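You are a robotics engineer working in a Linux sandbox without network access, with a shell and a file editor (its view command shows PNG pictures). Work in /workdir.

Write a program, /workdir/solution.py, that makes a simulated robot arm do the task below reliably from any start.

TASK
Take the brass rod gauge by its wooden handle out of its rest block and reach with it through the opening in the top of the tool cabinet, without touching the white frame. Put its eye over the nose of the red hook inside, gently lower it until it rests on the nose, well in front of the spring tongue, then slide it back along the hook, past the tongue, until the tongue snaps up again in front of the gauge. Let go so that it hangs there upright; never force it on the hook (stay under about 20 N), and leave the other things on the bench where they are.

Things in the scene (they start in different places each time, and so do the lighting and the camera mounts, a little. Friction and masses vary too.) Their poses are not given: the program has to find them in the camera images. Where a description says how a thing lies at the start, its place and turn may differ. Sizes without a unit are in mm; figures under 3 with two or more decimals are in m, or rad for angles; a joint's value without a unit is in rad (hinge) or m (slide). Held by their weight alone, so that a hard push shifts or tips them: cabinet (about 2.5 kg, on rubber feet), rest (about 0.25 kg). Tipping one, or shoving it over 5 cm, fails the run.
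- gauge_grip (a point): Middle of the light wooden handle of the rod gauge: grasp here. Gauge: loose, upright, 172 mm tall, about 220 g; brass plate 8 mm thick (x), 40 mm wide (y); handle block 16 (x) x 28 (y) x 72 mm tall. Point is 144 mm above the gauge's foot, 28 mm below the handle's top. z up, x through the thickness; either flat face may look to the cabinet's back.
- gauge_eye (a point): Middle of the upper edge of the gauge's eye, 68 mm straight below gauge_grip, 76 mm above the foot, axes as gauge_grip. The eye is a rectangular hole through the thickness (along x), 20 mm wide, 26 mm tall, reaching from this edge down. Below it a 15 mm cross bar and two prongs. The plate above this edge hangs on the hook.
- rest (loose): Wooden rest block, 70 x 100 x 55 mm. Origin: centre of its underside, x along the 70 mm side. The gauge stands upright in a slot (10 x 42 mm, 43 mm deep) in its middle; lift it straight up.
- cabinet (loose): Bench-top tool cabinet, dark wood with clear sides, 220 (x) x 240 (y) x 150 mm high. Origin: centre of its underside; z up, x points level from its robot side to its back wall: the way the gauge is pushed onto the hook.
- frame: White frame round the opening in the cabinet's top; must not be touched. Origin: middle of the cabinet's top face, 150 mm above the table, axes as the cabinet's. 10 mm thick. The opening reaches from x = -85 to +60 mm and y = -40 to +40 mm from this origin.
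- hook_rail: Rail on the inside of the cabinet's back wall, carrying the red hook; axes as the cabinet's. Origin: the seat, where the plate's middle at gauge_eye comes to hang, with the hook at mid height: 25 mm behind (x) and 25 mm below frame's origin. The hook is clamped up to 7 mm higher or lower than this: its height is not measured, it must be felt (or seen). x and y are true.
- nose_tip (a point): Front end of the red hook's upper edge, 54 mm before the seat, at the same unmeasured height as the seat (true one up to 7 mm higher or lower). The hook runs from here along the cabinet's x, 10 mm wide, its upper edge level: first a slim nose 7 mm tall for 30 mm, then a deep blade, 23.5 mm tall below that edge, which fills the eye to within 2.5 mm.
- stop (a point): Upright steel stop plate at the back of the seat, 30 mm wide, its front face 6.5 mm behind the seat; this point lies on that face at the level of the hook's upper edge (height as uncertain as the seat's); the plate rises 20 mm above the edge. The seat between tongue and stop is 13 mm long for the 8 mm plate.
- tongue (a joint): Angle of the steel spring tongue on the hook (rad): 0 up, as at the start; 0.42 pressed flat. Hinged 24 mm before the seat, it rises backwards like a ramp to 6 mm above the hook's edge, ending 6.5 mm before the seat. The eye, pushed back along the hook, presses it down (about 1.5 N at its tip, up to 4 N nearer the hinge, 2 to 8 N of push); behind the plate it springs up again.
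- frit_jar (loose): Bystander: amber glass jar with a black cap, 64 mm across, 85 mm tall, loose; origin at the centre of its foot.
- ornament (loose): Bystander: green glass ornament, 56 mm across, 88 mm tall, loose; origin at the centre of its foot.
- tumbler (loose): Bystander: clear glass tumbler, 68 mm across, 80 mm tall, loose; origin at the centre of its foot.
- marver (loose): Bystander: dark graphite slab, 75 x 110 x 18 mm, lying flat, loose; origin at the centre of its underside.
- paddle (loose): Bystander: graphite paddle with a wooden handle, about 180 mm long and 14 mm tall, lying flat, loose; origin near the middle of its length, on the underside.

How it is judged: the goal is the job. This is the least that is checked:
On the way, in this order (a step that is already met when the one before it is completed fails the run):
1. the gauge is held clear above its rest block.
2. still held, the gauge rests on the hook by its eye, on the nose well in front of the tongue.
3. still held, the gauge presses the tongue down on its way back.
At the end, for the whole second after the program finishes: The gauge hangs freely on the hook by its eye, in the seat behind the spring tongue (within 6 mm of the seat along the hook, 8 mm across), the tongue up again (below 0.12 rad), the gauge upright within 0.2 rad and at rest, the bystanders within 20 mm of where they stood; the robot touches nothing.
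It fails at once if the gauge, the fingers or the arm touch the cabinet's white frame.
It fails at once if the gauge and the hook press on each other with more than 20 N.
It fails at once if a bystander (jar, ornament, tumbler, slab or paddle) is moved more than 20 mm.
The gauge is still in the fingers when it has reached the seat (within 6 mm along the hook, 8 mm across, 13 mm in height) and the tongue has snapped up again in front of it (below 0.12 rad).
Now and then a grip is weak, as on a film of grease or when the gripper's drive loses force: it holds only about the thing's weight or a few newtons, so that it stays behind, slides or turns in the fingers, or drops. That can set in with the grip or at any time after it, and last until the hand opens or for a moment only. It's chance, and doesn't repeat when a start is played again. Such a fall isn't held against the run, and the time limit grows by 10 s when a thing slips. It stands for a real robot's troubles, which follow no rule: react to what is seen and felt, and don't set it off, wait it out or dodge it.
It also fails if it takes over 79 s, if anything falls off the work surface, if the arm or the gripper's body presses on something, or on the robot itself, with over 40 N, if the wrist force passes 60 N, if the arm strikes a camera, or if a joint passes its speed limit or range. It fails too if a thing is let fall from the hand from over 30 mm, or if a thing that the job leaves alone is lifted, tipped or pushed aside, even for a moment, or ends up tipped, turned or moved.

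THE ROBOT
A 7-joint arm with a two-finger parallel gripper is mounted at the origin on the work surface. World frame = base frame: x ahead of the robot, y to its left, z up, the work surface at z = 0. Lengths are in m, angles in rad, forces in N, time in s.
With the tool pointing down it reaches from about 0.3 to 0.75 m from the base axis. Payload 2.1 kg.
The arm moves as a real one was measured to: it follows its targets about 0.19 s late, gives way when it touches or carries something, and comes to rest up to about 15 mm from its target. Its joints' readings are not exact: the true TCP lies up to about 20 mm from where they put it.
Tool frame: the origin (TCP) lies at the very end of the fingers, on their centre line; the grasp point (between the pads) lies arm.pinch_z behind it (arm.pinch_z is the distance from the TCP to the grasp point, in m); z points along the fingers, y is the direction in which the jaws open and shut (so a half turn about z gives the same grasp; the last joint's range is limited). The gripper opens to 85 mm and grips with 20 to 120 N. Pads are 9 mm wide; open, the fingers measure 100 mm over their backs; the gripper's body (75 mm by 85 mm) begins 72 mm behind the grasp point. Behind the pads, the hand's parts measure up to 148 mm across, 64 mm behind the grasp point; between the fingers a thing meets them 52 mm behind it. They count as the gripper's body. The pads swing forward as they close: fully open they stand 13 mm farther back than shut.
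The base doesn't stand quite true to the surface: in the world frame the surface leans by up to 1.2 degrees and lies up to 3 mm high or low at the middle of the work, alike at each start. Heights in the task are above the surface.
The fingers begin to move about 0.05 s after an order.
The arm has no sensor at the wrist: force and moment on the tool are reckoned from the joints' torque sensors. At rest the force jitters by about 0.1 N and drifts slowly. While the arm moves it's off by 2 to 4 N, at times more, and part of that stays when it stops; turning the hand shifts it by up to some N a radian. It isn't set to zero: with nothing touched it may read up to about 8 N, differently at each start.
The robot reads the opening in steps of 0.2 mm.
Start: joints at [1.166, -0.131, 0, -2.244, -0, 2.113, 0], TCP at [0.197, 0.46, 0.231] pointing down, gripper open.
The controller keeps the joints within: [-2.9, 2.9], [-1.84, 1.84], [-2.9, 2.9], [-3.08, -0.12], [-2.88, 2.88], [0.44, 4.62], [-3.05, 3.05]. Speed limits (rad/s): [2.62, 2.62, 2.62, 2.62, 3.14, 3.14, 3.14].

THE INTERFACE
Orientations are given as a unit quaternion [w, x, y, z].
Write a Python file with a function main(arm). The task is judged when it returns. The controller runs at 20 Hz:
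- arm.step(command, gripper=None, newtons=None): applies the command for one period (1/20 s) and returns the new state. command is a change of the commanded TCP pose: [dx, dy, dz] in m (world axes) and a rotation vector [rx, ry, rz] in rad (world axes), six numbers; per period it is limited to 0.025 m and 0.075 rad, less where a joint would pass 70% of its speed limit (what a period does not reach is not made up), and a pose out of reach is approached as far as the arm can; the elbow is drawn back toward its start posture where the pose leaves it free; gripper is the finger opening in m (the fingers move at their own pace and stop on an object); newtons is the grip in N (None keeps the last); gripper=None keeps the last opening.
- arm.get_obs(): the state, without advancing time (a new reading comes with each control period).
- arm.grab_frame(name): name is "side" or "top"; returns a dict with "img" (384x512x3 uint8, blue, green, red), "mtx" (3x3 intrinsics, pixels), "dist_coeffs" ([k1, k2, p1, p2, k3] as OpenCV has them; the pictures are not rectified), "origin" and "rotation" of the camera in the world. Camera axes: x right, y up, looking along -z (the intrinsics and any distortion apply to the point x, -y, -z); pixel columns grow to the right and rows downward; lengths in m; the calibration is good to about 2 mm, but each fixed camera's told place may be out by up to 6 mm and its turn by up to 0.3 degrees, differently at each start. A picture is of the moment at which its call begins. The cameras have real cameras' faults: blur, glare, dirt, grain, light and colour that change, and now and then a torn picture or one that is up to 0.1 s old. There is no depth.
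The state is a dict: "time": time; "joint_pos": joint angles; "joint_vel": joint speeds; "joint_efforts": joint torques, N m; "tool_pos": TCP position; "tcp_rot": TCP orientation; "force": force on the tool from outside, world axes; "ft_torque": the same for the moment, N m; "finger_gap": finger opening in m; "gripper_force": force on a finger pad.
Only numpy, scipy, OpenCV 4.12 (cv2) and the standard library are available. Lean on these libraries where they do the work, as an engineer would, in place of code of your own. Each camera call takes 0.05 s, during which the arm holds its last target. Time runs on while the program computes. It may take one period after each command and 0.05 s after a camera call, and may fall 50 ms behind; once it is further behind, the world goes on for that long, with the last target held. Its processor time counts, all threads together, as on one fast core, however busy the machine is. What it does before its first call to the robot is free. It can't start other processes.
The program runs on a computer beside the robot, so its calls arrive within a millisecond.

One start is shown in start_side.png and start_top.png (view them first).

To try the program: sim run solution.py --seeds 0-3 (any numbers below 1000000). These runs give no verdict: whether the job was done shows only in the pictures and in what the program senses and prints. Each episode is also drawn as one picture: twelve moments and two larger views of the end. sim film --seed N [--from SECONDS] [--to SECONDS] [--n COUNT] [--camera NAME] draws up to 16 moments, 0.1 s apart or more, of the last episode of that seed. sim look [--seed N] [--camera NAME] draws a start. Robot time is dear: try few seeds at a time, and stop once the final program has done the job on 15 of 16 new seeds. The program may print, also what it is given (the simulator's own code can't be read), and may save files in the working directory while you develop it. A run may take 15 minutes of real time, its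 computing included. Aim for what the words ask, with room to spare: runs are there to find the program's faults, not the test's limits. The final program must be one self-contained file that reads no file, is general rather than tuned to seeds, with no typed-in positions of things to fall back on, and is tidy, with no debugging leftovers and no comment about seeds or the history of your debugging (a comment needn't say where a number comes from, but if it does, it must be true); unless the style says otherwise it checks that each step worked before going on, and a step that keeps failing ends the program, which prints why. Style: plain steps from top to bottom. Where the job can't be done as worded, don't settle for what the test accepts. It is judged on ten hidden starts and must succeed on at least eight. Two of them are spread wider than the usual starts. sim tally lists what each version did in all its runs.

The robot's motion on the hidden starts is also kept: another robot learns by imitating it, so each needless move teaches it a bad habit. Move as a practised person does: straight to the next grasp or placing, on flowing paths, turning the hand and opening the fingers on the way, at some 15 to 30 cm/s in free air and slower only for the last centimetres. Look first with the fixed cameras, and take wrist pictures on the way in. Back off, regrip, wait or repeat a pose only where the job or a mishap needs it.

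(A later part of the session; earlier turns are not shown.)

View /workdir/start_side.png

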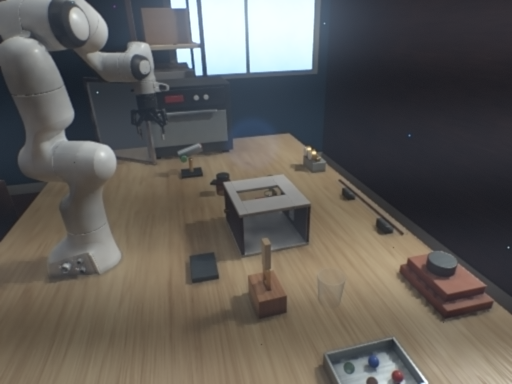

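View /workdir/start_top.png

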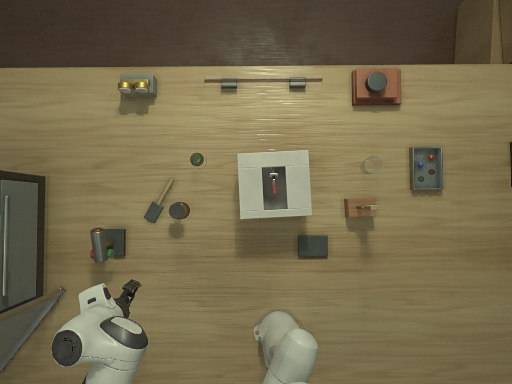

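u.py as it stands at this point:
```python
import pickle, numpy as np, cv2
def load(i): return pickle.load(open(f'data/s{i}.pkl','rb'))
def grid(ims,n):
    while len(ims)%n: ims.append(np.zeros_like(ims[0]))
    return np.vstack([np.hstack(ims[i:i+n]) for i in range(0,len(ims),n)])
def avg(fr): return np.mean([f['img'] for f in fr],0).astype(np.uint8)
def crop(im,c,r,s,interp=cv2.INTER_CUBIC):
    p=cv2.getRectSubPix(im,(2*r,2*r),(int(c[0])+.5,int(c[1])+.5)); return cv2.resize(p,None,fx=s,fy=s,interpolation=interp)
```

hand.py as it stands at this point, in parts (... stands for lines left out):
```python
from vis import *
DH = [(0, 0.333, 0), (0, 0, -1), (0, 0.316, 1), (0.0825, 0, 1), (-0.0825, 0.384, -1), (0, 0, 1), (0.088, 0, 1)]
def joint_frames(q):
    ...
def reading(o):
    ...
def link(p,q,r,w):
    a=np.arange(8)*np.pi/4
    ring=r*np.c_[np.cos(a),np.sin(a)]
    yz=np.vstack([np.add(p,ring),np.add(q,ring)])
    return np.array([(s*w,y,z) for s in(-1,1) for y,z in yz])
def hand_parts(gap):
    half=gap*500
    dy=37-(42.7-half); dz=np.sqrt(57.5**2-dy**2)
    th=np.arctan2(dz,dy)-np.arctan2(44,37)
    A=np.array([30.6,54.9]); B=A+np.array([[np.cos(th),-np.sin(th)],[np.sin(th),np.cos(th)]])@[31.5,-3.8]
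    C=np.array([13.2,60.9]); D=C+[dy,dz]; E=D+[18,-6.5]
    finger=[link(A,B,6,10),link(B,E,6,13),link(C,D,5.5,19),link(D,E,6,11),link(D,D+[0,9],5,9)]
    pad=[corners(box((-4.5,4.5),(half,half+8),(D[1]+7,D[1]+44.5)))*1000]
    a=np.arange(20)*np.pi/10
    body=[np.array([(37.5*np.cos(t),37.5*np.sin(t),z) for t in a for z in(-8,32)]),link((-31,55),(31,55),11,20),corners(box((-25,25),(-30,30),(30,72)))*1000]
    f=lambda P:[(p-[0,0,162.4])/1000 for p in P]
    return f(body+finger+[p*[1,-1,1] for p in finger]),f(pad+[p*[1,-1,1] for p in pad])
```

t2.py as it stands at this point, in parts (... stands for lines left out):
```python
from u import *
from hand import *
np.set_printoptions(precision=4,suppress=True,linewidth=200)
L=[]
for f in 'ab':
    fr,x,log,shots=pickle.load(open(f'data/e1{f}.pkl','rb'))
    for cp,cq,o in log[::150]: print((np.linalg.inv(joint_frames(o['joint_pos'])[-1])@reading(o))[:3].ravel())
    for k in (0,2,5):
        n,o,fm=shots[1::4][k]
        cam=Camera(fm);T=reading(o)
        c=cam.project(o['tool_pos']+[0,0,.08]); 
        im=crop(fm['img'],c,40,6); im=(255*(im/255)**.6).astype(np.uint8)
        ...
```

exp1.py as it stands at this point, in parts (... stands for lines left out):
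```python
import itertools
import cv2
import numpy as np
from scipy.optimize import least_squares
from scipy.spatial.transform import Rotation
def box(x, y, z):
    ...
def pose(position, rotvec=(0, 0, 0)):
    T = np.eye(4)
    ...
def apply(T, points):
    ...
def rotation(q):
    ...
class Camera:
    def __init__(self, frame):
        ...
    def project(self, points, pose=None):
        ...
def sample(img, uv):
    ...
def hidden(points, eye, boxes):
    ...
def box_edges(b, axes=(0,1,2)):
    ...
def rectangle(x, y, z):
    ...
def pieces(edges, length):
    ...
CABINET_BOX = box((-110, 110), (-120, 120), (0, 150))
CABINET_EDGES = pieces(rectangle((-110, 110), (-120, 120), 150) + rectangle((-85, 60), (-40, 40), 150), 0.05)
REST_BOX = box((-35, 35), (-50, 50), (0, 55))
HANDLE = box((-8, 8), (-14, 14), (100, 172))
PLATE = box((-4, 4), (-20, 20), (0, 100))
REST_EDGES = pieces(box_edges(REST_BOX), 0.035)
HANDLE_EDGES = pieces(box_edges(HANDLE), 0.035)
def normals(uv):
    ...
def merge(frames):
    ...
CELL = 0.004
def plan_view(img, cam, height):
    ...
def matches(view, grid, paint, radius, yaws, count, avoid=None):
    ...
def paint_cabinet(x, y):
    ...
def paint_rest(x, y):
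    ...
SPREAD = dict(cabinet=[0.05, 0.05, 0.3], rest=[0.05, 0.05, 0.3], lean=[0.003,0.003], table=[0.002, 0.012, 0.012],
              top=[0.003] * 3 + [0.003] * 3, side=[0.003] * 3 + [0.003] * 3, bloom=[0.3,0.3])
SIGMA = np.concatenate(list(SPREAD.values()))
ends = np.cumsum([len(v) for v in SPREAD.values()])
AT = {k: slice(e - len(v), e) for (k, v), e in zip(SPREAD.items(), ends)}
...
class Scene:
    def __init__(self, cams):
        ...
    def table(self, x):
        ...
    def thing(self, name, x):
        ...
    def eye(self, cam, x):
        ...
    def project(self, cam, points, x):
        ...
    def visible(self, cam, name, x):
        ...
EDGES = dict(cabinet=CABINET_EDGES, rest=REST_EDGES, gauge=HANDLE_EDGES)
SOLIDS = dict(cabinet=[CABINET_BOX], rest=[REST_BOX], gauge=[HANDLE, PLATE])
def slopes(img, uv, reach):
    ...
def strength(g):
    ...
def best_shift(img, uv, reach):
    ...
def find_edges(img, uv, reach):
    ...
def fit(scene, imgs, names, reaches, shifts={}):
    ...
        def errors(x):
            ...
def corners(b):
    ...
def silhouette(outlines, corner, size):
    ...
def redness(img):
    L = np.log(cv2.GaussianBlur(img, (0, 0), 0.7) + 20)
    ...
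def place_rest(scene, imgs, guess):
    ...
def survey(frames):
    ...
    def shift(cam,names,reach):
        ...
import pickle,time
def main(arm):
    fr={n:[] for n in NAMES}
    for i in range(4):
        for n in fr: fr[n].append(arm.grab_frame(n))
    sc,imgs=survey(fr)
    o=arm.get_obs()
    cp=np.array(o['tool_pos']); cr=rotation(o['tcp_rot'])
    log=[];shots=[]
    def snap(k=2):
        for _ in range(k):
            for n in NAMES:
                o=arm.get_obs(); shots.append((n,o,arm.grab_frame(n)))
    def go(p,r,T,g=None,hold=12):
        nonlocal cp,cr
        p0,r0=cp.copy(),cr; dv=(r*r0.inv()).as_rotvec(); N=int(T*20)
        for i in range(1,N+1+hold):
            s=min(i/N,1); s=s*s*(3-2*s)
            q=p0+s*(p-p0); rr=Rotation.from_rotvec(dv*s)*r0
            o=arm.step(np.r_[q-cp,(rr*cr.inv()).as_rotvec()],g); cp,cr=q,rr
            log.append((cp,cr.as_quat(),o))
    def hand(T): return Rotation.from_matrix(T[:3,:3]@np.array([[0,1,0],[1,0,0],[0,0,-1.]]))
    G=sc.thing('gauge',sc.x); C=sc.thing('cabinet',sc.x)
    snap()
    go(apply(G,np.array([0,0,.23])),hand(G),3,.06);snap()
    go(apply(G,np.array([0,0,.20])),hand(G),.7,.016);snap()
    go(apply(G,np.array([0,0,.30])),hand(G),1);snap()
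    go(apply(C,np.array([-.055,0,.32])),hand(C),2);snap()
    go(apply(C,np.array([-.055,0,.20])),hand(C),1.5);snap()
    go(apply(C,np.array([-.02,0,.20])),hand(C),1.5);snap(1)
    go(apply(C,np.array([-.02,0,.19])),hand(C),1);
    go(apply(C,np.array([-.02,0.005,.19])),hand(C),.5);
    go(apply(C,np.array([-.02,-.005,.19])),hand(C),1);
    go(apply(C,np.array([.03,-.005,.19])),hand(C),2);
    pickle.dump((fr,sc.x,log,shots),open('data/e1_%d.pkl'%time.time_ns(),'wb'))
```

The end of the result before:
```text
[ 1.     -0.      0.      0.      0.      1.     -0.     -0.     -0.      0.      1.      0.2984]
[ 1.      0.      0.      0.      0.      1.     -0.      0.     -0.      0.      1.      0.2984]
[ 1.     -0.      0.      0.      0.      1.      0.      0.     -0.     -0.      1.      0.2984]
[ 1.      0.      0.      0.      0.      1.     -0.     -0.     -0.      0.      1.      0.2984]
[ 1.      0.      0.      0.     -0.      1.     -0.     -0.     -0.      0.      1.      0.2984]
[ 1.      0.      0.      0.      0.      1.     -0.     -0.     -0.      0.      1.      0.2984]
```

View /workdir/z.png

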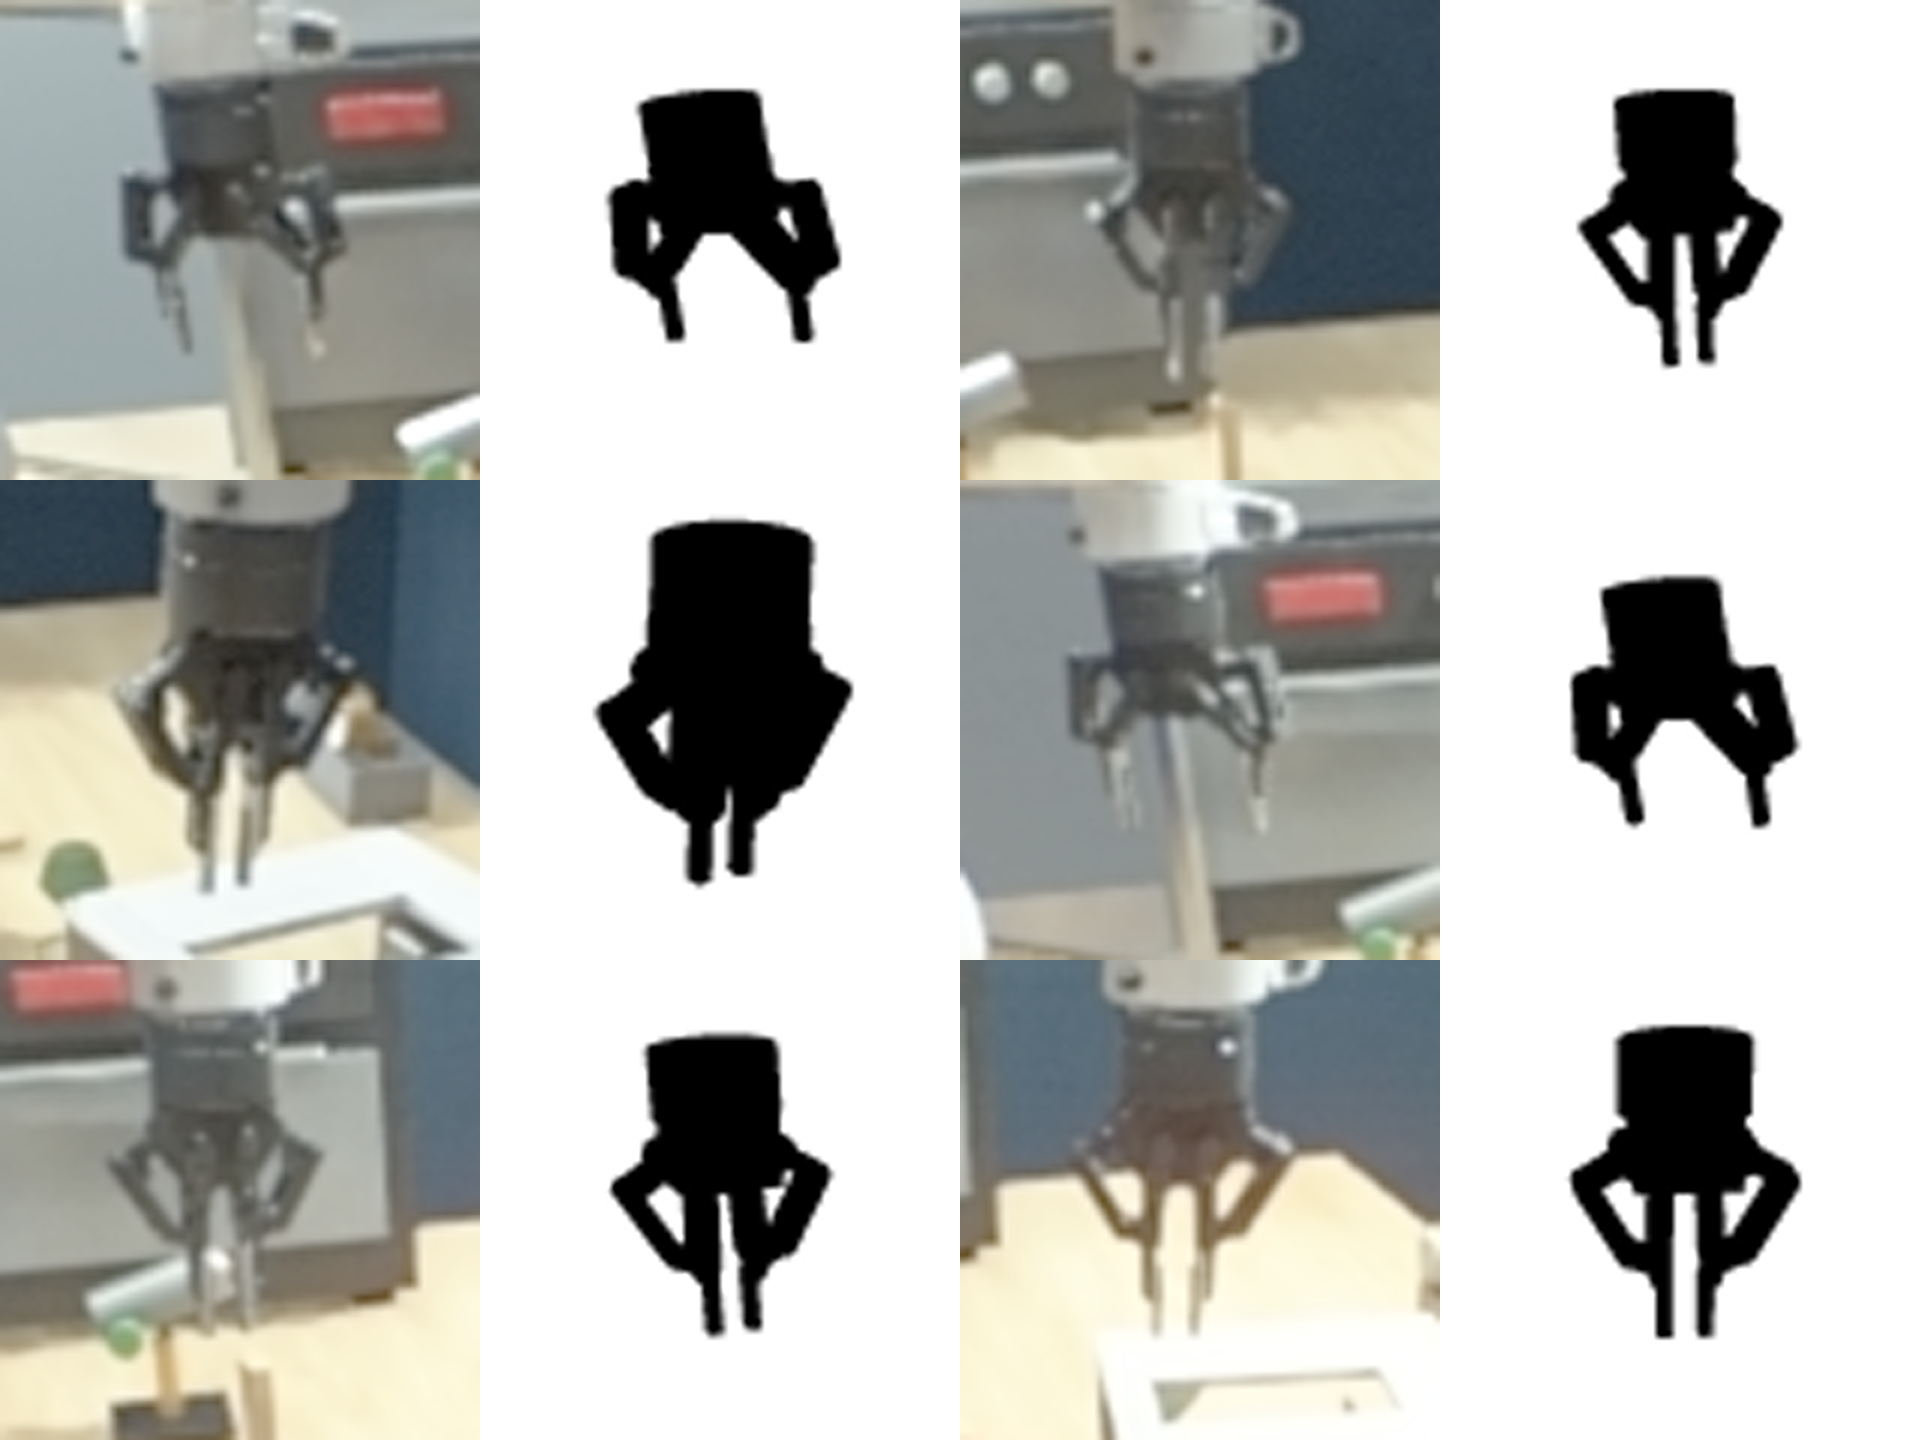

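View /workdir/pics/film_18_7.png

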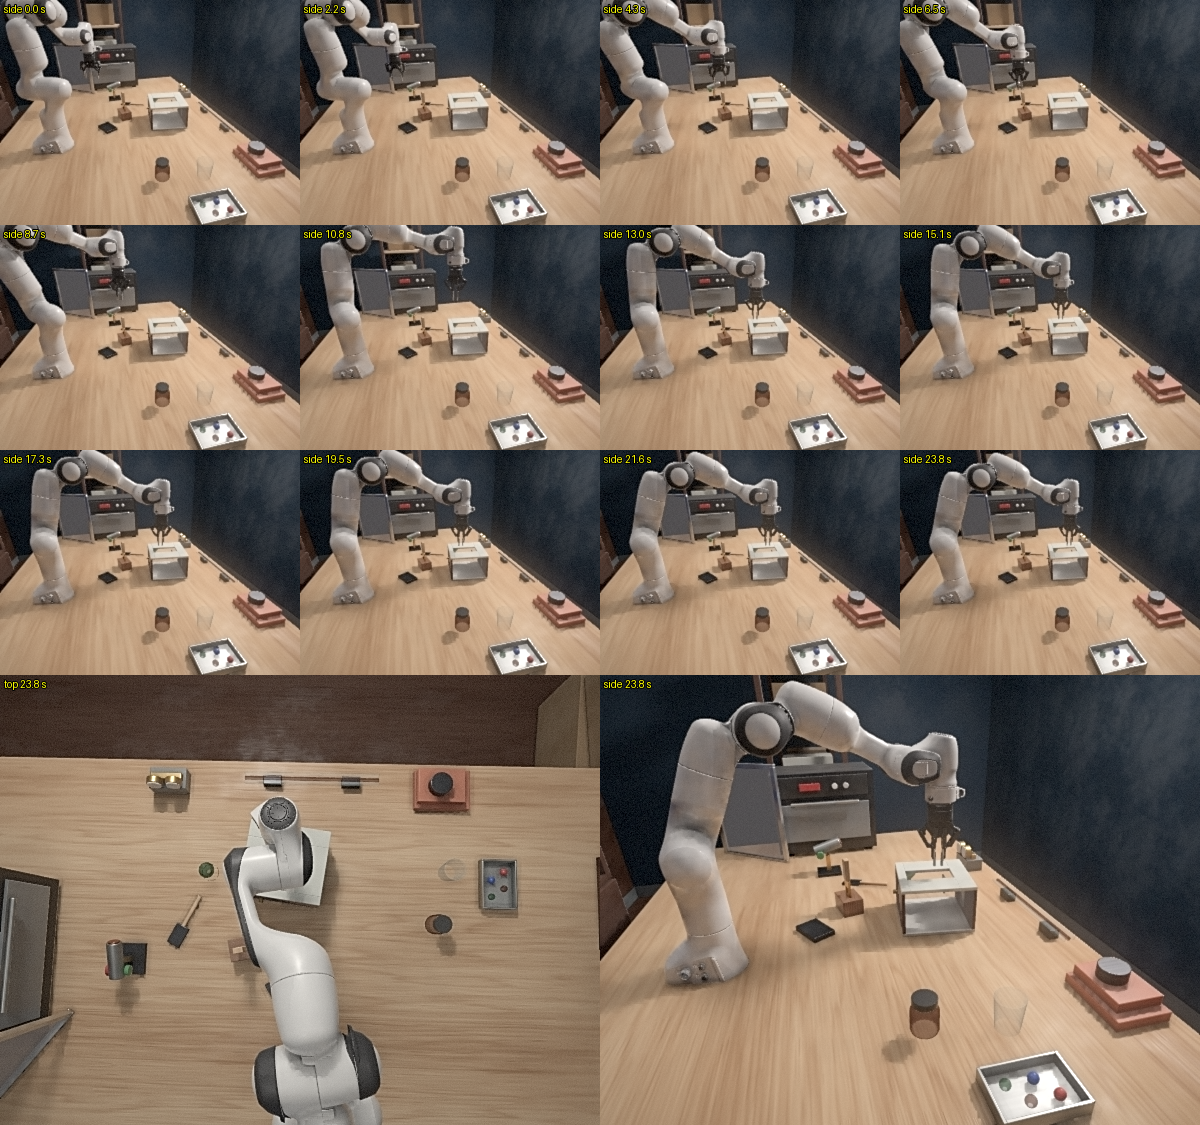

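```bash
cd /workdir; python3 - <<'E'
s=open('hand.py').read()
s=s[:s.index('def hand_parts')]
s+='''
P=dict(rl=4.5,rs=4.,wd=9,wc=12,ws=17,rb=37.,zb=32,zp=70,zf=-9,rw=43,wp=24,yb=31,rf=5.)
def drum(r,z0,z1):
    a=np.arange(20)*np.pi/10
    return np.array([(r*np.cos(t),r*np.sin(t),z) for t in a for z in(z0,z1)])
def hand_parts(gap):
    half=gap*500
    dy=37-(42.7-half); dz=np.sqrt(57.5**2-dy**2)
    th=np.arctan2(dz,dy)-np.arctan2(44,37)
    A=np.array([30.6,54.9]); B=A+np.array([[np.cos(th),-np.sin(th)],[np.sin(th),np.cos(th)]])@[31.5,-3.8]
    C=np.array([13.2,60.9]); D=C+[dy,dz]; E=D+[18,-6.5]
    finger=[link(A,B,P['rl'],P['wd']),link(B,E,P['rl'],P['wc']),link(C,D,P['rs'],P['ws']),link(D,E,P['rf'],P['wd']),link(D,D+[0,9],P['rf'],P['wd'])]
    pad=[corners(box((-4.5,4.5),(half,half+6),(D[1]+10,D[1]+62.5)))*1000]
    body=[drum(P['rb'],P['zf'],P['zb']),link((-P['yb'],52),(P['yb'],52),9,20),corners(box((-P['wp'],P['wp']),(-28,28),(30,P['zp'])))*1000]
    f=lambda Q:[(p-[0,0,180.6])/1000 for p in Q]
    return [f([drum(P['rw'],-50,P['zf']-2)]),f(body+finger+[p*[1,-1,1] for p in finger]),f(pad+[p*[1,-1,1] for p in pad])]

def window(img,corner,size):
    return cv2.getRectSubPix(img,tuple(size),tuple(corner+(np.array(size)-1)/2),patchType=cv2.CV_32F)

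HAND_MARK=np.array([0,0,-0.11])
def see_hand(img,back,project,gap,reach,dbg=None):
    parts=[[project(p) for p in layer] for layer in hand_parts(gap)]
    allp=np.vstack(parts[1]+parts[2])
    corner=np.floor(allp.min(0))-reach-3; size=(allp.max(0)-corner+reach+4).astype(int)
    I,B=window(img,corner,size),window(back,corner,size)
    layers=[silhouette(l,corner,size) for l in parts]
    layers[1]*=1-layers[0]; layers[2]*=1-layers[1]
    A=cv2.GaussianBlur(np.dstack(layers),(0,0),0.9)
    B*=np.median(((I+5)/(B+5))[A.sum(-1)<0.01],0)
    I,B=cv2.GaussianBlur(I,(0,0),0.6),cv2.GaussianBlur(B,(0,0),0.6)
    core=cv2.erode(layers[1],np.ones((9,9)))>0.9
    dark=np.median(I[core],0)
    rho=lambda d:np.log1p((d**2).sum(-1)/300)
    gain=rho(I-B)-rho(I-dark)
    score=cv2.matchTemplate(gain,A[reach:-reach,reach:-reach,1].copy(),cv2.TM_CCORR)
    score+=cv2.matchTemplate(np.tanh((I-dark).mean(-1)/40)*np.minimum(rho(I-B),2)-0.5,A[reach:-reach,reach:-reach,0].copy(),cv2.TM_CCORR)
    shift=np.array(cv2.minMaxLoc(score)[3],float)-reach
    w=None
    for _ in range(6):
        M=cv2.warpAffine(A,np.c_[np.eye(2),shift],tuple(size),flags=cv2.INTER_CUBIC,borderMode=cv2.BORDER_REPLICATE)
        use=cv2.dilate(M[...,1:].sum(-1),np.ones((3,3)))>0.05
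        a=M[use]; b=B[use]
        y=I[use]-(1-a.sum(1,keepdims=True))*b
        F=np.linalg.lstsq(a,y,rcond=None)[0]; F[1]=dark
        r=y-a@F
        e=(r**2).sum(1); w=1/(1+e/(2*np.median(e)+30))
        J=[]
        for dx,dy in((1,0),(0,1)):
            g=cv2.Sobel(M,cv2.CV_32F,dx,dy,ksize=1,scale=0.5)[use]
            J.append((g@F-g.sum(1,keepdims=True)*b).ravel())
        J=np.array(J); W=np.repeat(w,3)
        H=(J*W)@J.T
        shift-=np.clip(1.5*np.linalg.solve(H+np.eye(2),(J*W)@r.ravel()),-1,1)
    var=np.sum(w*e)/np.sum(w)
    if dbg is not None:
        S=(1-M.sum(-1,keepdims=True))*B+M@F
        dbg.append((I,S,use))
    return project(HAND_MARK)+shift, np.linalg.inv(H+np.eye(2))*var*6, np.mean(np.log1p(e/100)), 

CAP=dict(z=-0.2984-0.078,r=0.038)
def see_cap(img,project,reach,dbg=None):
    a=(np.arange(120)+.5)*np.pi/60
    rim=project(np.c_[CAP['r']*np.cos(a),CAP['r']*np.sin(a),np.full(120,CAP['z'])])
    mid=project(np.array([0,0,CAP['z']]))
    corner=np.floor(rim.min(0))-reach-4; size=(rim.max(0)-corner+reach+5).astype(int)
    I=np.log(window(img,corner,size).mean(-1)+20)
    disc=silhouette([rim],corner,size)
    t=(cv2.GaussianBlur(disc,(0,0),2)-cv2.GaussianBlur(disc,(0,0),.8))[reach:-reach,reach:-reach]
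    _,best,_,at=cv2.minMaxLoc(cv2.matchTemplate(I,t,cv2.TM_CCORR))
    p=np.r_[np.array(at,float)-reach,0]
    rim=rim.reshape(24,5,2); n=rim.mean(1)-mid; R=np.linalg.norm(n,axis=1).mean(); n/=np.linalg.norm(n,axis=1)[:,None]
    J=np.c_[n,np.ones(24)]
    off=np.arange(-2.5,2.6,.25)
    for _ in range(2):
        prof=sample(img.astype(np.float32),(rim+p[:2])[:,None]+(off[:,None,None]+p[2])*n[:,None,None]).mean((2,3))
        g=prof[:,4:]-prof[:,:-4]
        top=g.max(1); m=np.maximum(g-0.6*top[:,None],0)+1e-9
        d=m@off[2:-2]/m.sum(1)
        ok=top>0.4*np.median(top)
        f=least_squares(lambda v:(J@v-d)[ok],np.zeros(3),jac=lambda v:J[ok],loss='cauchy',f_scale=.25)
        p+=f.x
    if dbg is not None: dbg.append((rim.mean(1)+p[:2]+(p[2]+f.fun.mean()*0+ (d-J@f.x))[:,None]*n,mid+p[:2]))
    return mid+p[:2],p[2]/R,np.median(abs(f.fun)),np.median(top),best
'''
open('hand.py','w').write(s)
E
cat > t2.py <<'E'
from u import *
from hand import *
import time
np.set_printoptions(precision=2,suppress=True,linewidth=200)
L=[];L2=[]
for f in 'ab':
    fr,x,log,shots=pickle.load(open(f'data/e1{f}.pkl','rb'))
    sc,imgs=survey(fr)
    for k,(n,o,fm) in enumerate(shots):
        T=reading(o); pr=lambda p:sc.project(n,apply(T,p),sc.x); dbg=[];t=time.time()
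        if n=='side':
            back=imgs['side'] if k>3 else shots[-1][2]['img']
            uv,C,c=see_hand(fm['img'],back,pr,o['finger_gap'],8,dbg)
            print(n,uv-pr(HAND_MARK),np.sqrt(np.diag(C)),'%.2f %.3f'%(c,time.time()-t))
            if k%4==1:
                I,S,use=dbg[0]
                for im in (I,S): L.append(cv2.resize((255*(im.clip(0,255)/255)**.6).astype(np.uint8),(320,400),interpolation=cv2.INTER_CUBIC))
        else:
            r=see_cap(fm['img'],pr,10,dbg)
            print('                                        ',n,r[0]-pr(np.array([0,0,CAP['z']])),np.array(r[1:])*[100,1,1,1],'%.3f'%(time.time()-t))
            if k%4==0:
                c=dbg[0][1];im=crop(fm['img'],c,27,6)[:320,:320].copy()
                for p in dbg[0][0]: cv2.circle(im,tuple(((p-c.astype(int)+26.5+.5)*6-.5).astype(int)),1,(0,255,0),-1)
                L2.append(im)
cv2.imwrite('z.png',np.vstack([grid(L,6),grid(L2,6)]))
E
python3 t2.py
```

View /workdir/z.png

```text
                                         top [-0.59  0.5 ] [-12.13   0.29  47.     7.99] 0.007
side [-2.22  1.95] [0.07 0.1 ] 1.14 0.007
                                         top [-0.61  0.51] [-12.     0.3   44.17   8.08] 0.004
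side [-2.22  1.97] [0.07 0.1 ] 1.17 0.006
                                         top [0.72 2.24] [-14.64   0.3   69.6   12.71] 0.004
side [-2.74  2.56] [0.09 0.13] 1.18 0.007
                                         top [0.82 2.21] [-14.43   0.27  69.07  11.56] 0.004
side [-2.74  2.46] [0.09 0.13] 1.23 0.007
                                         top [0.49 1.85] [-13.51   0.24  59.54  12.79] 0.005
side [-2.17  2.99] [0.11 0.13] 1.01 0.007
                                         top [0.37 1.94] [-13.42   0.2   59.29  12.69] 0.005
side [-2.36  2.77] [0.11 0.13] 1.07 0.007
                                         top [0.35 1.92] [-14.07   0.35  61.04  12.59] 0.004
side [-1.98  1.77] [0.11 0.13] 1.20 0.007
                                         top [0.38 1.86] [-14.03   0.38  62.93  12.7 ] 0.005
side [-1.88  1.79] [0.11 0.13] 1.18 0.007
                                         top [-1.54 -0.14] [ 0.34  0.16 19.45 16.09] 0.004
side [-2.65  1.46] [0.16 0.14] 1.58 0.009
                                         top [-1.54 -0.13] [ 0.27  0.28 17.12 16.5 ] 0.004
side [-2.77  1.49] [0.16 0.14] 1.55 0.009
                                         top [-2.18  3.61] [-15.3    0.16  65.97  14.12] 0.004
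side [-2.87  1.63] [0.07 0.09] 1.86 0.008
                                         top [-2.15  3.71] [-14.57   0.18  63.42  14.28] 0.004
side [-2.86  1.89] [0.06 0.09] 1.84 0.009
                                         top [-2.08  4.1 ] [-16.15   0.25  70.79  12.96] 0.005
side [-2.9   2.05] [0.08 0.1 ] 1.75 0.008
                                         top [1.62 1.49] [-6.3   0.27 38.12 12.61] 0.005
side [-2.7   3.47] [0.13 0.17] 1.59 0.008
                                         top [1.61 1.52] [-6.28  0.26 38.09 12.75] 0.005
side [-2.7   3.54] [0.14 0.17] 1.63 0.008
                                         top [1.42 2.19] [-12.35   0.23  70.99  15.07] 0.005
side [-2.86  3.  ] [0.05 0.09] 1.14 0.008
                                         top [1.49 2.15] [-12.61   0.22  72.67  15.49] 0.004
side [-2.93  3.03] [0.06 0.09] 1.20 0.008
                                         top [1.51 2.13] [-12.6    0.22  80.09  14.48] 0.006
side [-2.77  3.09] [0.06 0.08] 1.14 0.008
                                         top [1.54 2.12] [-12.57   0.23  74.38  14.36] 0.006
side [-2.7  3.1] [0.06 0.08] 1.13 0.008
                                         top [1.84 2.31] [-11.48   0.24  71.43  17.1 ] 0.005
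side [-2.79  3.13] [0.09 0.1 ] 1.12 0.008
                                         top [1.73 2.09] [-12.03   0.37  63.62  16.67] 0.005
side [-2.78  3.1 ] [0.09 0.11] 1.13 0.007
                                         top [2.05 7.39] [ 1.9   0.49 38.45 14.24] 0.004
side [-3.22  4.14] [0.08 0.14] 1.00 0.008
                                         top [2.01 8.1 ] [ 3.7   0.6  36.04 14.24] 0.005
side [-3.21  4.11] [0.09 0.16] 1.03 0.008
                                         top [0.41 4.13] [-11.74   0.15  66.33  13.38] 0.005
side [-3.17  2.79] [0.05 0.08] 1.62 0.008
                                         top [0.46 3.99] [-12.4    0.15  62.49  13.4 ] 0.005
side [-3.18  2.88] [0.05 0.08] 1.59 0.008
                                         top [1.75 7.78] [ 4.3   0.54 48.46 13.66] 0.004
side [-3.19  2.77] [0.05 0.08] 1.59 0.008
```

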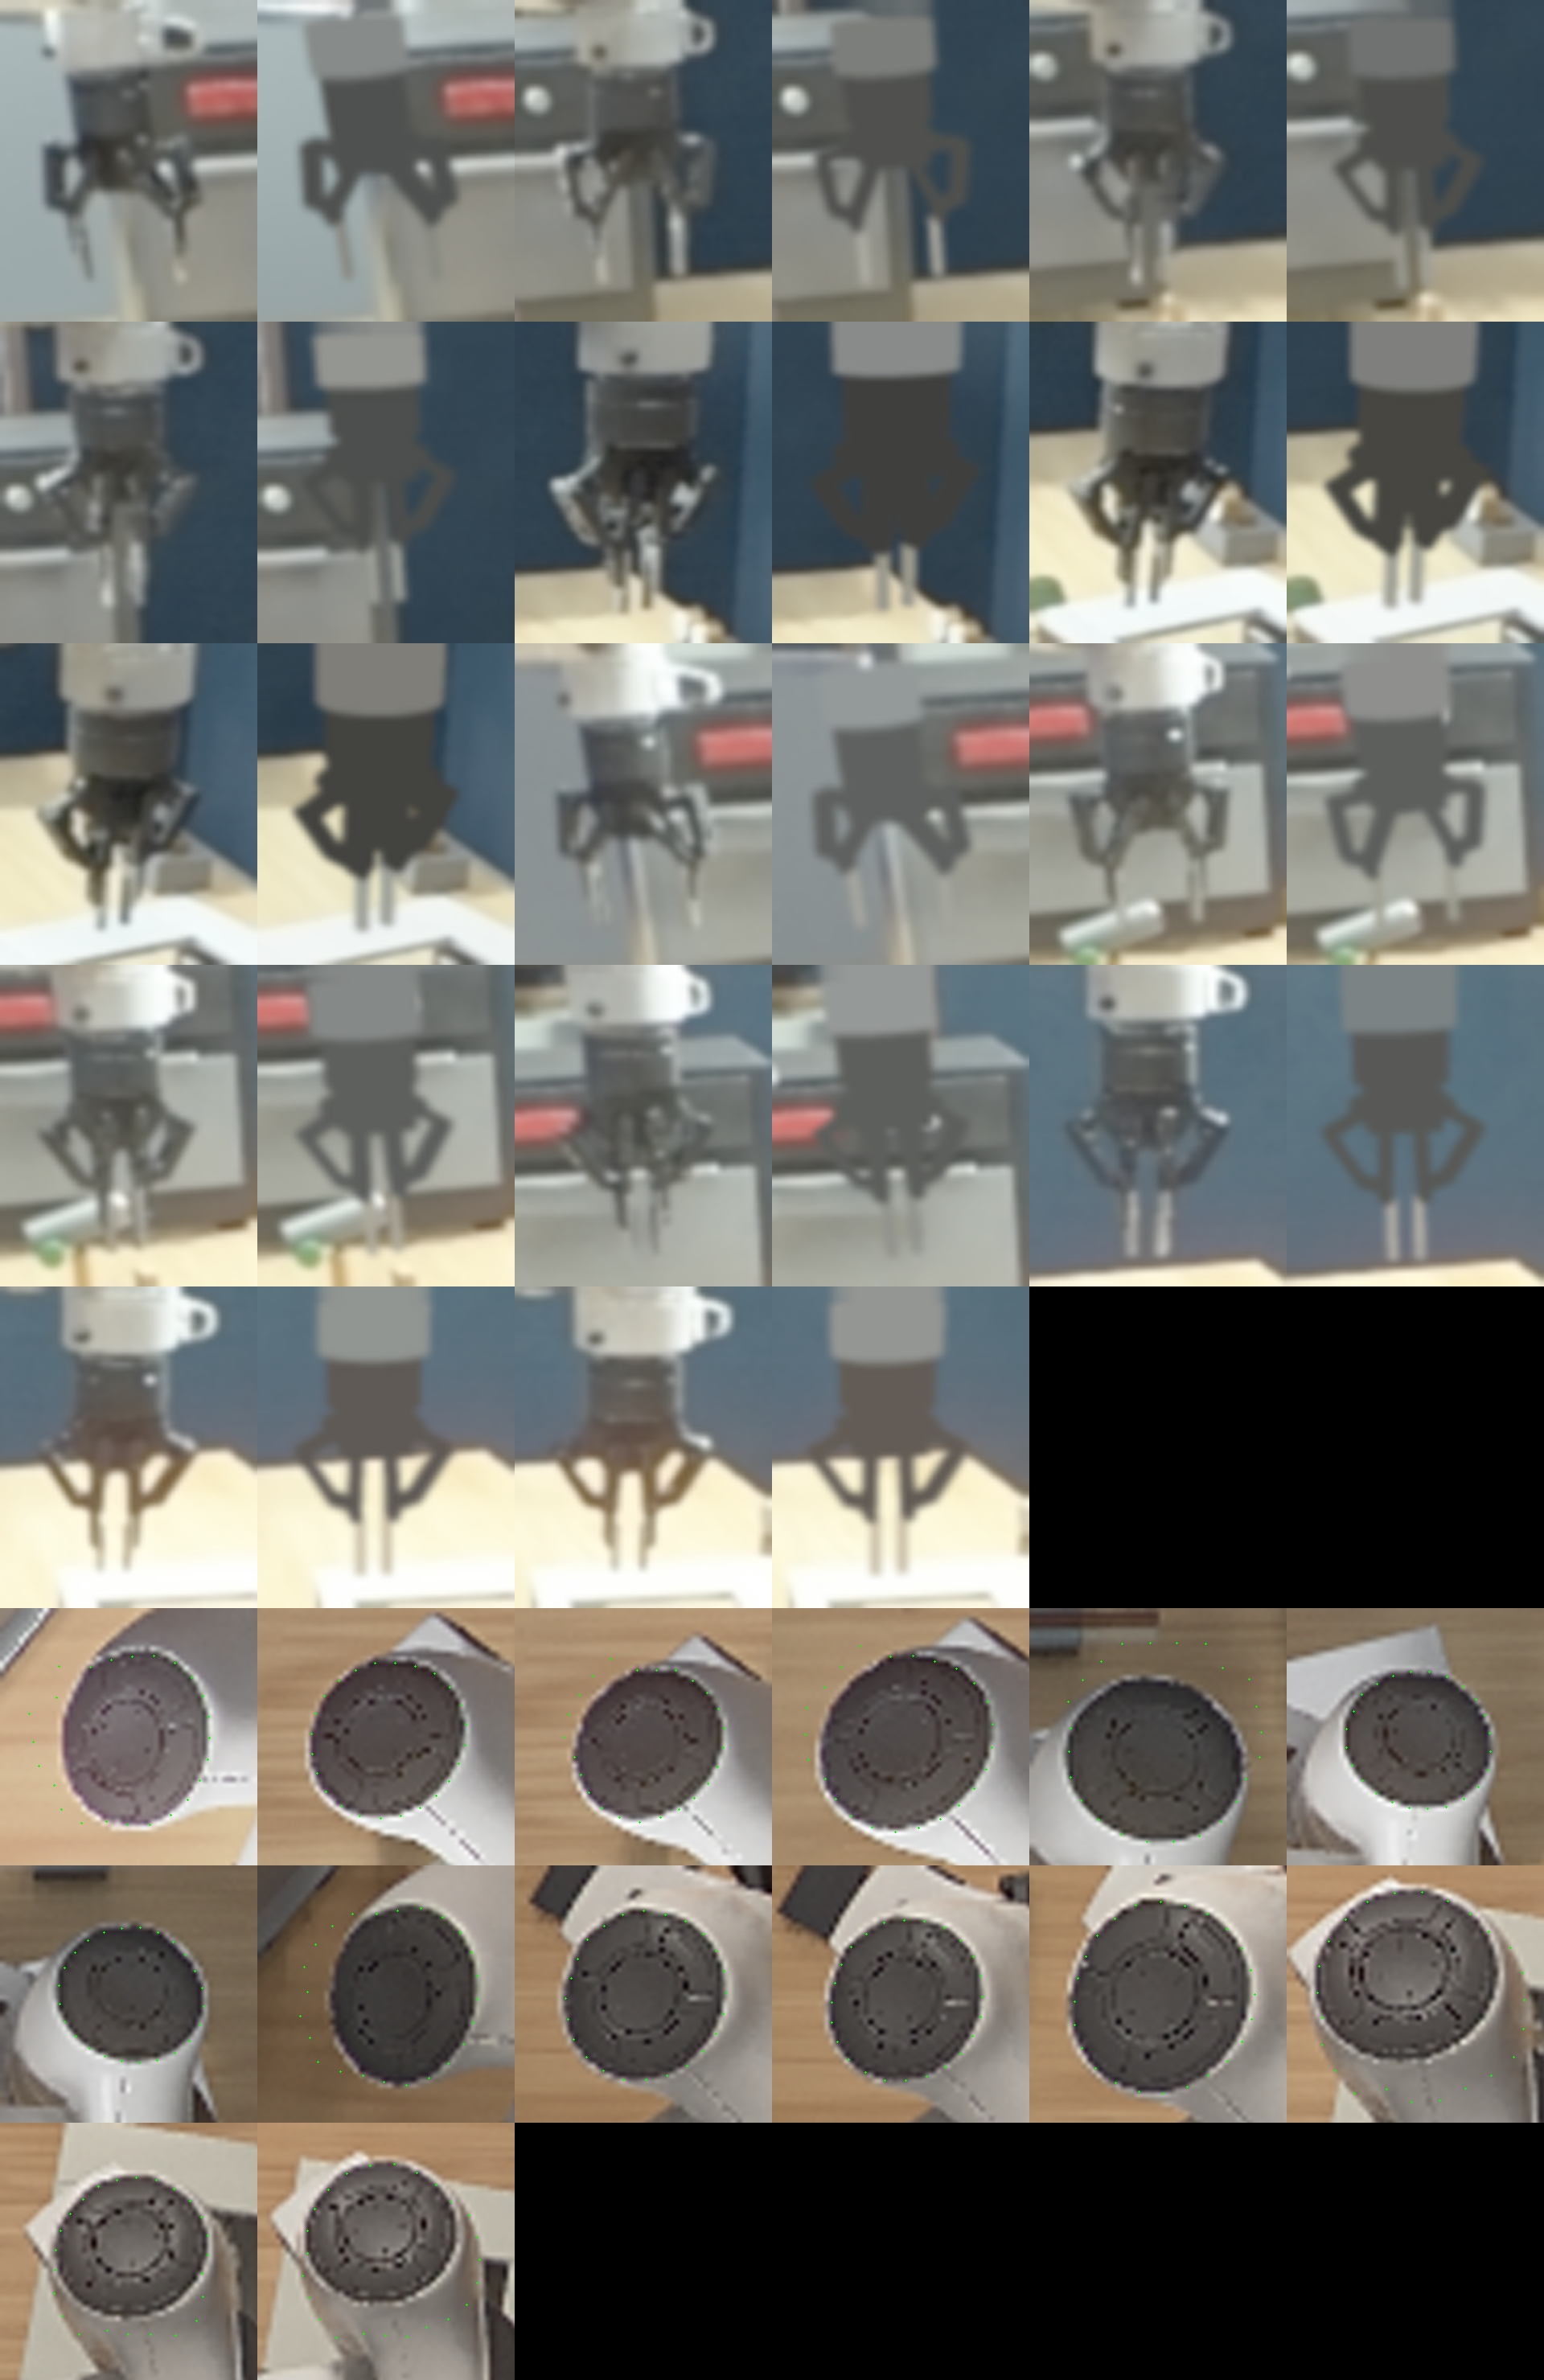

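```bash
cd /workdir; python3 - <<'E'
s=open('exp1.py').read()
a=s.index("    go(apply(G,np.array([0,0,.23]))"); b=s.index("    pickle.dump")
s=s[:a]+'''    I=np.eye(4)
    for p,yaw,T,g in [((.45,.36,.26),0,1.8,.05),((.45,.36,.32),0,.6,.016),((.62,.15,.32),.2,1.4,None),((.62,.15,.20),.2,.9,None),((.45,.0,.23),-.2,1.3,None),((.62,-.15,.23),-.2,1.3,None),((.55,-.38,.25),0,1.4,.05),((.38,-.25,.25),0,1.2,None)]:
        go(np.array(p),hand(pose((0,0,0),(0,0,yaw))),T,g,8);snap(1)
'''+s[b:].replace("data/e1_","data/e2_")
s=s.replace("snap()","snap(1)")
open('exp2.py','w').write(s)
E
sim run exp2.py --seeds 20-25 | grep -v drawn; ls data
```

```text
seed 20: ran (16.35 s, 0.65 s of it while the program computed)
  peaks (forces smoothed over 0.04 s; joint_speed as a share of its limit): {'wrist_N': 1.06, 'joint_speed': 0.38}
seed 21: ran (16.33 s, 0.63 s of it while the program computed)
  peaks (forces smoothed over 0.04 s; joint_speed as a share of its limit): {'wrist_N': 1.07, 'joint_speed': 0.38}
seed 22: ran (16.3 s, 0.6 s of it while the program computed)
  peaks (forces smoothed over 0.04 s; joint_speed as a share of its limit): {'wrist_N': 1.07, 'joint_speed': 0.38}
seed 23: ran (16.28 s, 0.58 s of it while the program computed)
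  peaks (forces smoothed over 0.04 s; joint_speed as a share of its limit): {'wrist_N': 1.06, 'joint_speed': 0.38}
seed 24: ran (16.26 s, 0.56 s of it while the program computed)
  peaks (forces smoothed over 0.04 s; joint_speed as a share of its limit): {'wrist_N': 1.06, 'joint_speed': 0.38}
seed 25: ran (16.29 s, 0.59 s of it while the program computed)
  peaks (forces smoothed over 0.04 s; joint_speed as a share of its limit): {'wrist_N': 1.06, 'joint_speed': 0.38}
6 run
e1a.pkl
e1b.pkl
e2_1799221741719332689.pkl
e2_1799221742055369140.pkl
e2_1799221742886287444.pkl
e2_1799221743433044365.pkl
e2_1799221763448693451.pkl
e2_1799221763458671418.pkl
s0.pkl
s1.pkl
s10.pkl
s11.pkl
s12.pkl
s13.pkl
s14.pkl
s15.pkl
s2.pkl
s3.pkl
s4.pkl
s5.pkl
s6.pkl
s7.pkl
s8.pkl
s9.pkl
```

```bash
cd /workdir; sed -i "s/r=0.038)/r=0.033)/" hand.py; cat > t3.py <<'E'
from u import *
from hand import *
import glob,vis
np.set_printoptions(precision=2,suppress=True,linewidth=200)
runs=[];L=[]
for f in sorted(glob.glob('data/e[12]*.pkl')):
    fr,x,log,shots=pickle.load(open(f,'rb'))
    sc,imgs=survey(fr); M=[]
    for k,(n,o,fm) in enumerate(shots):
        if 'e1' in f and k%4>1: continue
        T=reading(o); pr=lambda p:sc.project(n,apply(T,p),sc.x); dbg=[]
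        if n=='side':
            back=imgs['side'] if k>1 else shots[-1][2]['img']
            uv,C,c=see_hand(fm['img'],back,pr,o['finger_gap'],8)
            M.append((n,o,uv))
        else:
            r=see_cap(fm['img'],pr,10,dbg); M.append((n,o,dbg[0][0]))
            c=dbg[0][1];im=crop(fm['img'],c,27,4).copy()
            for p in dbg[0][0]: cv2.circle(im,tuple(((p-c.astype(int)+26.5+.5)*4-.5).astype(int)),1,(0,255,0),-1)
            L.append(im)
    print(f,sc.x[:6],sc.x[AT['table']]*1000,np.array([m[2]-sc.project('side',apply(reading(m[1]),HAND_MARK),sc.x) for m in M if m[0]=='side']).T)
    runs.append((sc,M))
pickle.dump(runs,open('data/runs.pk','wb'))
cv2.imwrite('z.png',grid(L[13:],9))
E
python3 t3.py
```

View /workdir/z.png

```text
data/e1a.pkl [ 0.68 -0.04  0.22  0.5   0.36  0.04] [-1.13 -6.33  0.62] [[-2.22 -2.74 -2.17 -1.98 -2.65 -2.87 -2.9 ]
 [ 1.95  2.56  2.99  1.77  1.46  1.63  2.05]]
data/e1b.pkl [ 0.63  0.12 -0.14  0.37  0.24  0.21] [  0.55 -10.93  11.83] [[-2.7  -2.86 -2.77 -2.79 -3.22 -3.17 -3.19]
 [ 3.47  3.    3.09  3.13  4.14  2.79  2.77]]
data/e2_1799221741719332689.pkl [ 0.67  0.02  0.07  0.5   0.2  -0.32] [  1.86 -11.11  14.13] [[-2.11 -2.15 -2.07 -1.39 -2.46 -2.08 -2.08 -1.37 -0.79]
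 [ 2.08  2.76  1.95  1.29  2.24  2.77  3.07  2.96  2.82]]
data/e2_1799221742055369140.pkl [ 0.54 -0.   -0.19  0.44  0.35  0.18] [  0.76 -10.12  12.59] [[-2.04 -2.13 -1.88 -1.99 -2.29 -2.07 -2.06 -1.04 -0.79]
 [ 2.2   2.56  1.43  1.98  2.52  2.98  3.29  3.19  2.81]]
data/e2_1799221742886287444.pkl [0.64 0.04 0.01 0.39 0.33 0.11] [  0.61 -14.03   7.86] [[-1.8  -2.51 -2.18 -2.04 -2.56 -0.93 -1.45 -0.    0.12]
 [ 2.71  1.26  1.51  0.73  1.49  1.24  3.16  3.34  2.95]]
data/e2_1799221743433044365.pkl [ 0.62  0.09 -0.21  0.44 -0.44  0.31] [ 1.3  -8.48 14.25] [[-1.5  -1.96 -1.92 -1.85 -2.19 -1.91 -2.02 -1.35 -0.73]
 [ 1.48  2.    1.04  3.77  1.87  2.34  2.83  2.94  2.89]]
data/e2_1799221763448693451.pkl [ 0.67 -0.03 -0.07  0.54 -0.39 -0.27] [ -0.06 -14.34  11.26] [[-2.44 -2.95 -3.06 -2.74 -3.25 -2.76 -3.13 -2.7  -1.74]
 [ 1.99  2.59  1.02  1.04  2.07  2.14  2.29  2.3   2.02]]
data/e2_1799221763458671418.pkl [ 0.66 -0.07  0.01  0.54 -0.36  0.16] [ -0.13 -11.09   9.96] [[-3.09 -3.36 -3.14 -2.21 -3.79 -3.36 -3.44 -2.64 -2.12]
 [ 2.63  2.76  3.05 -5.7   2.25  3.04  2.97  2.8   3.26]]
```

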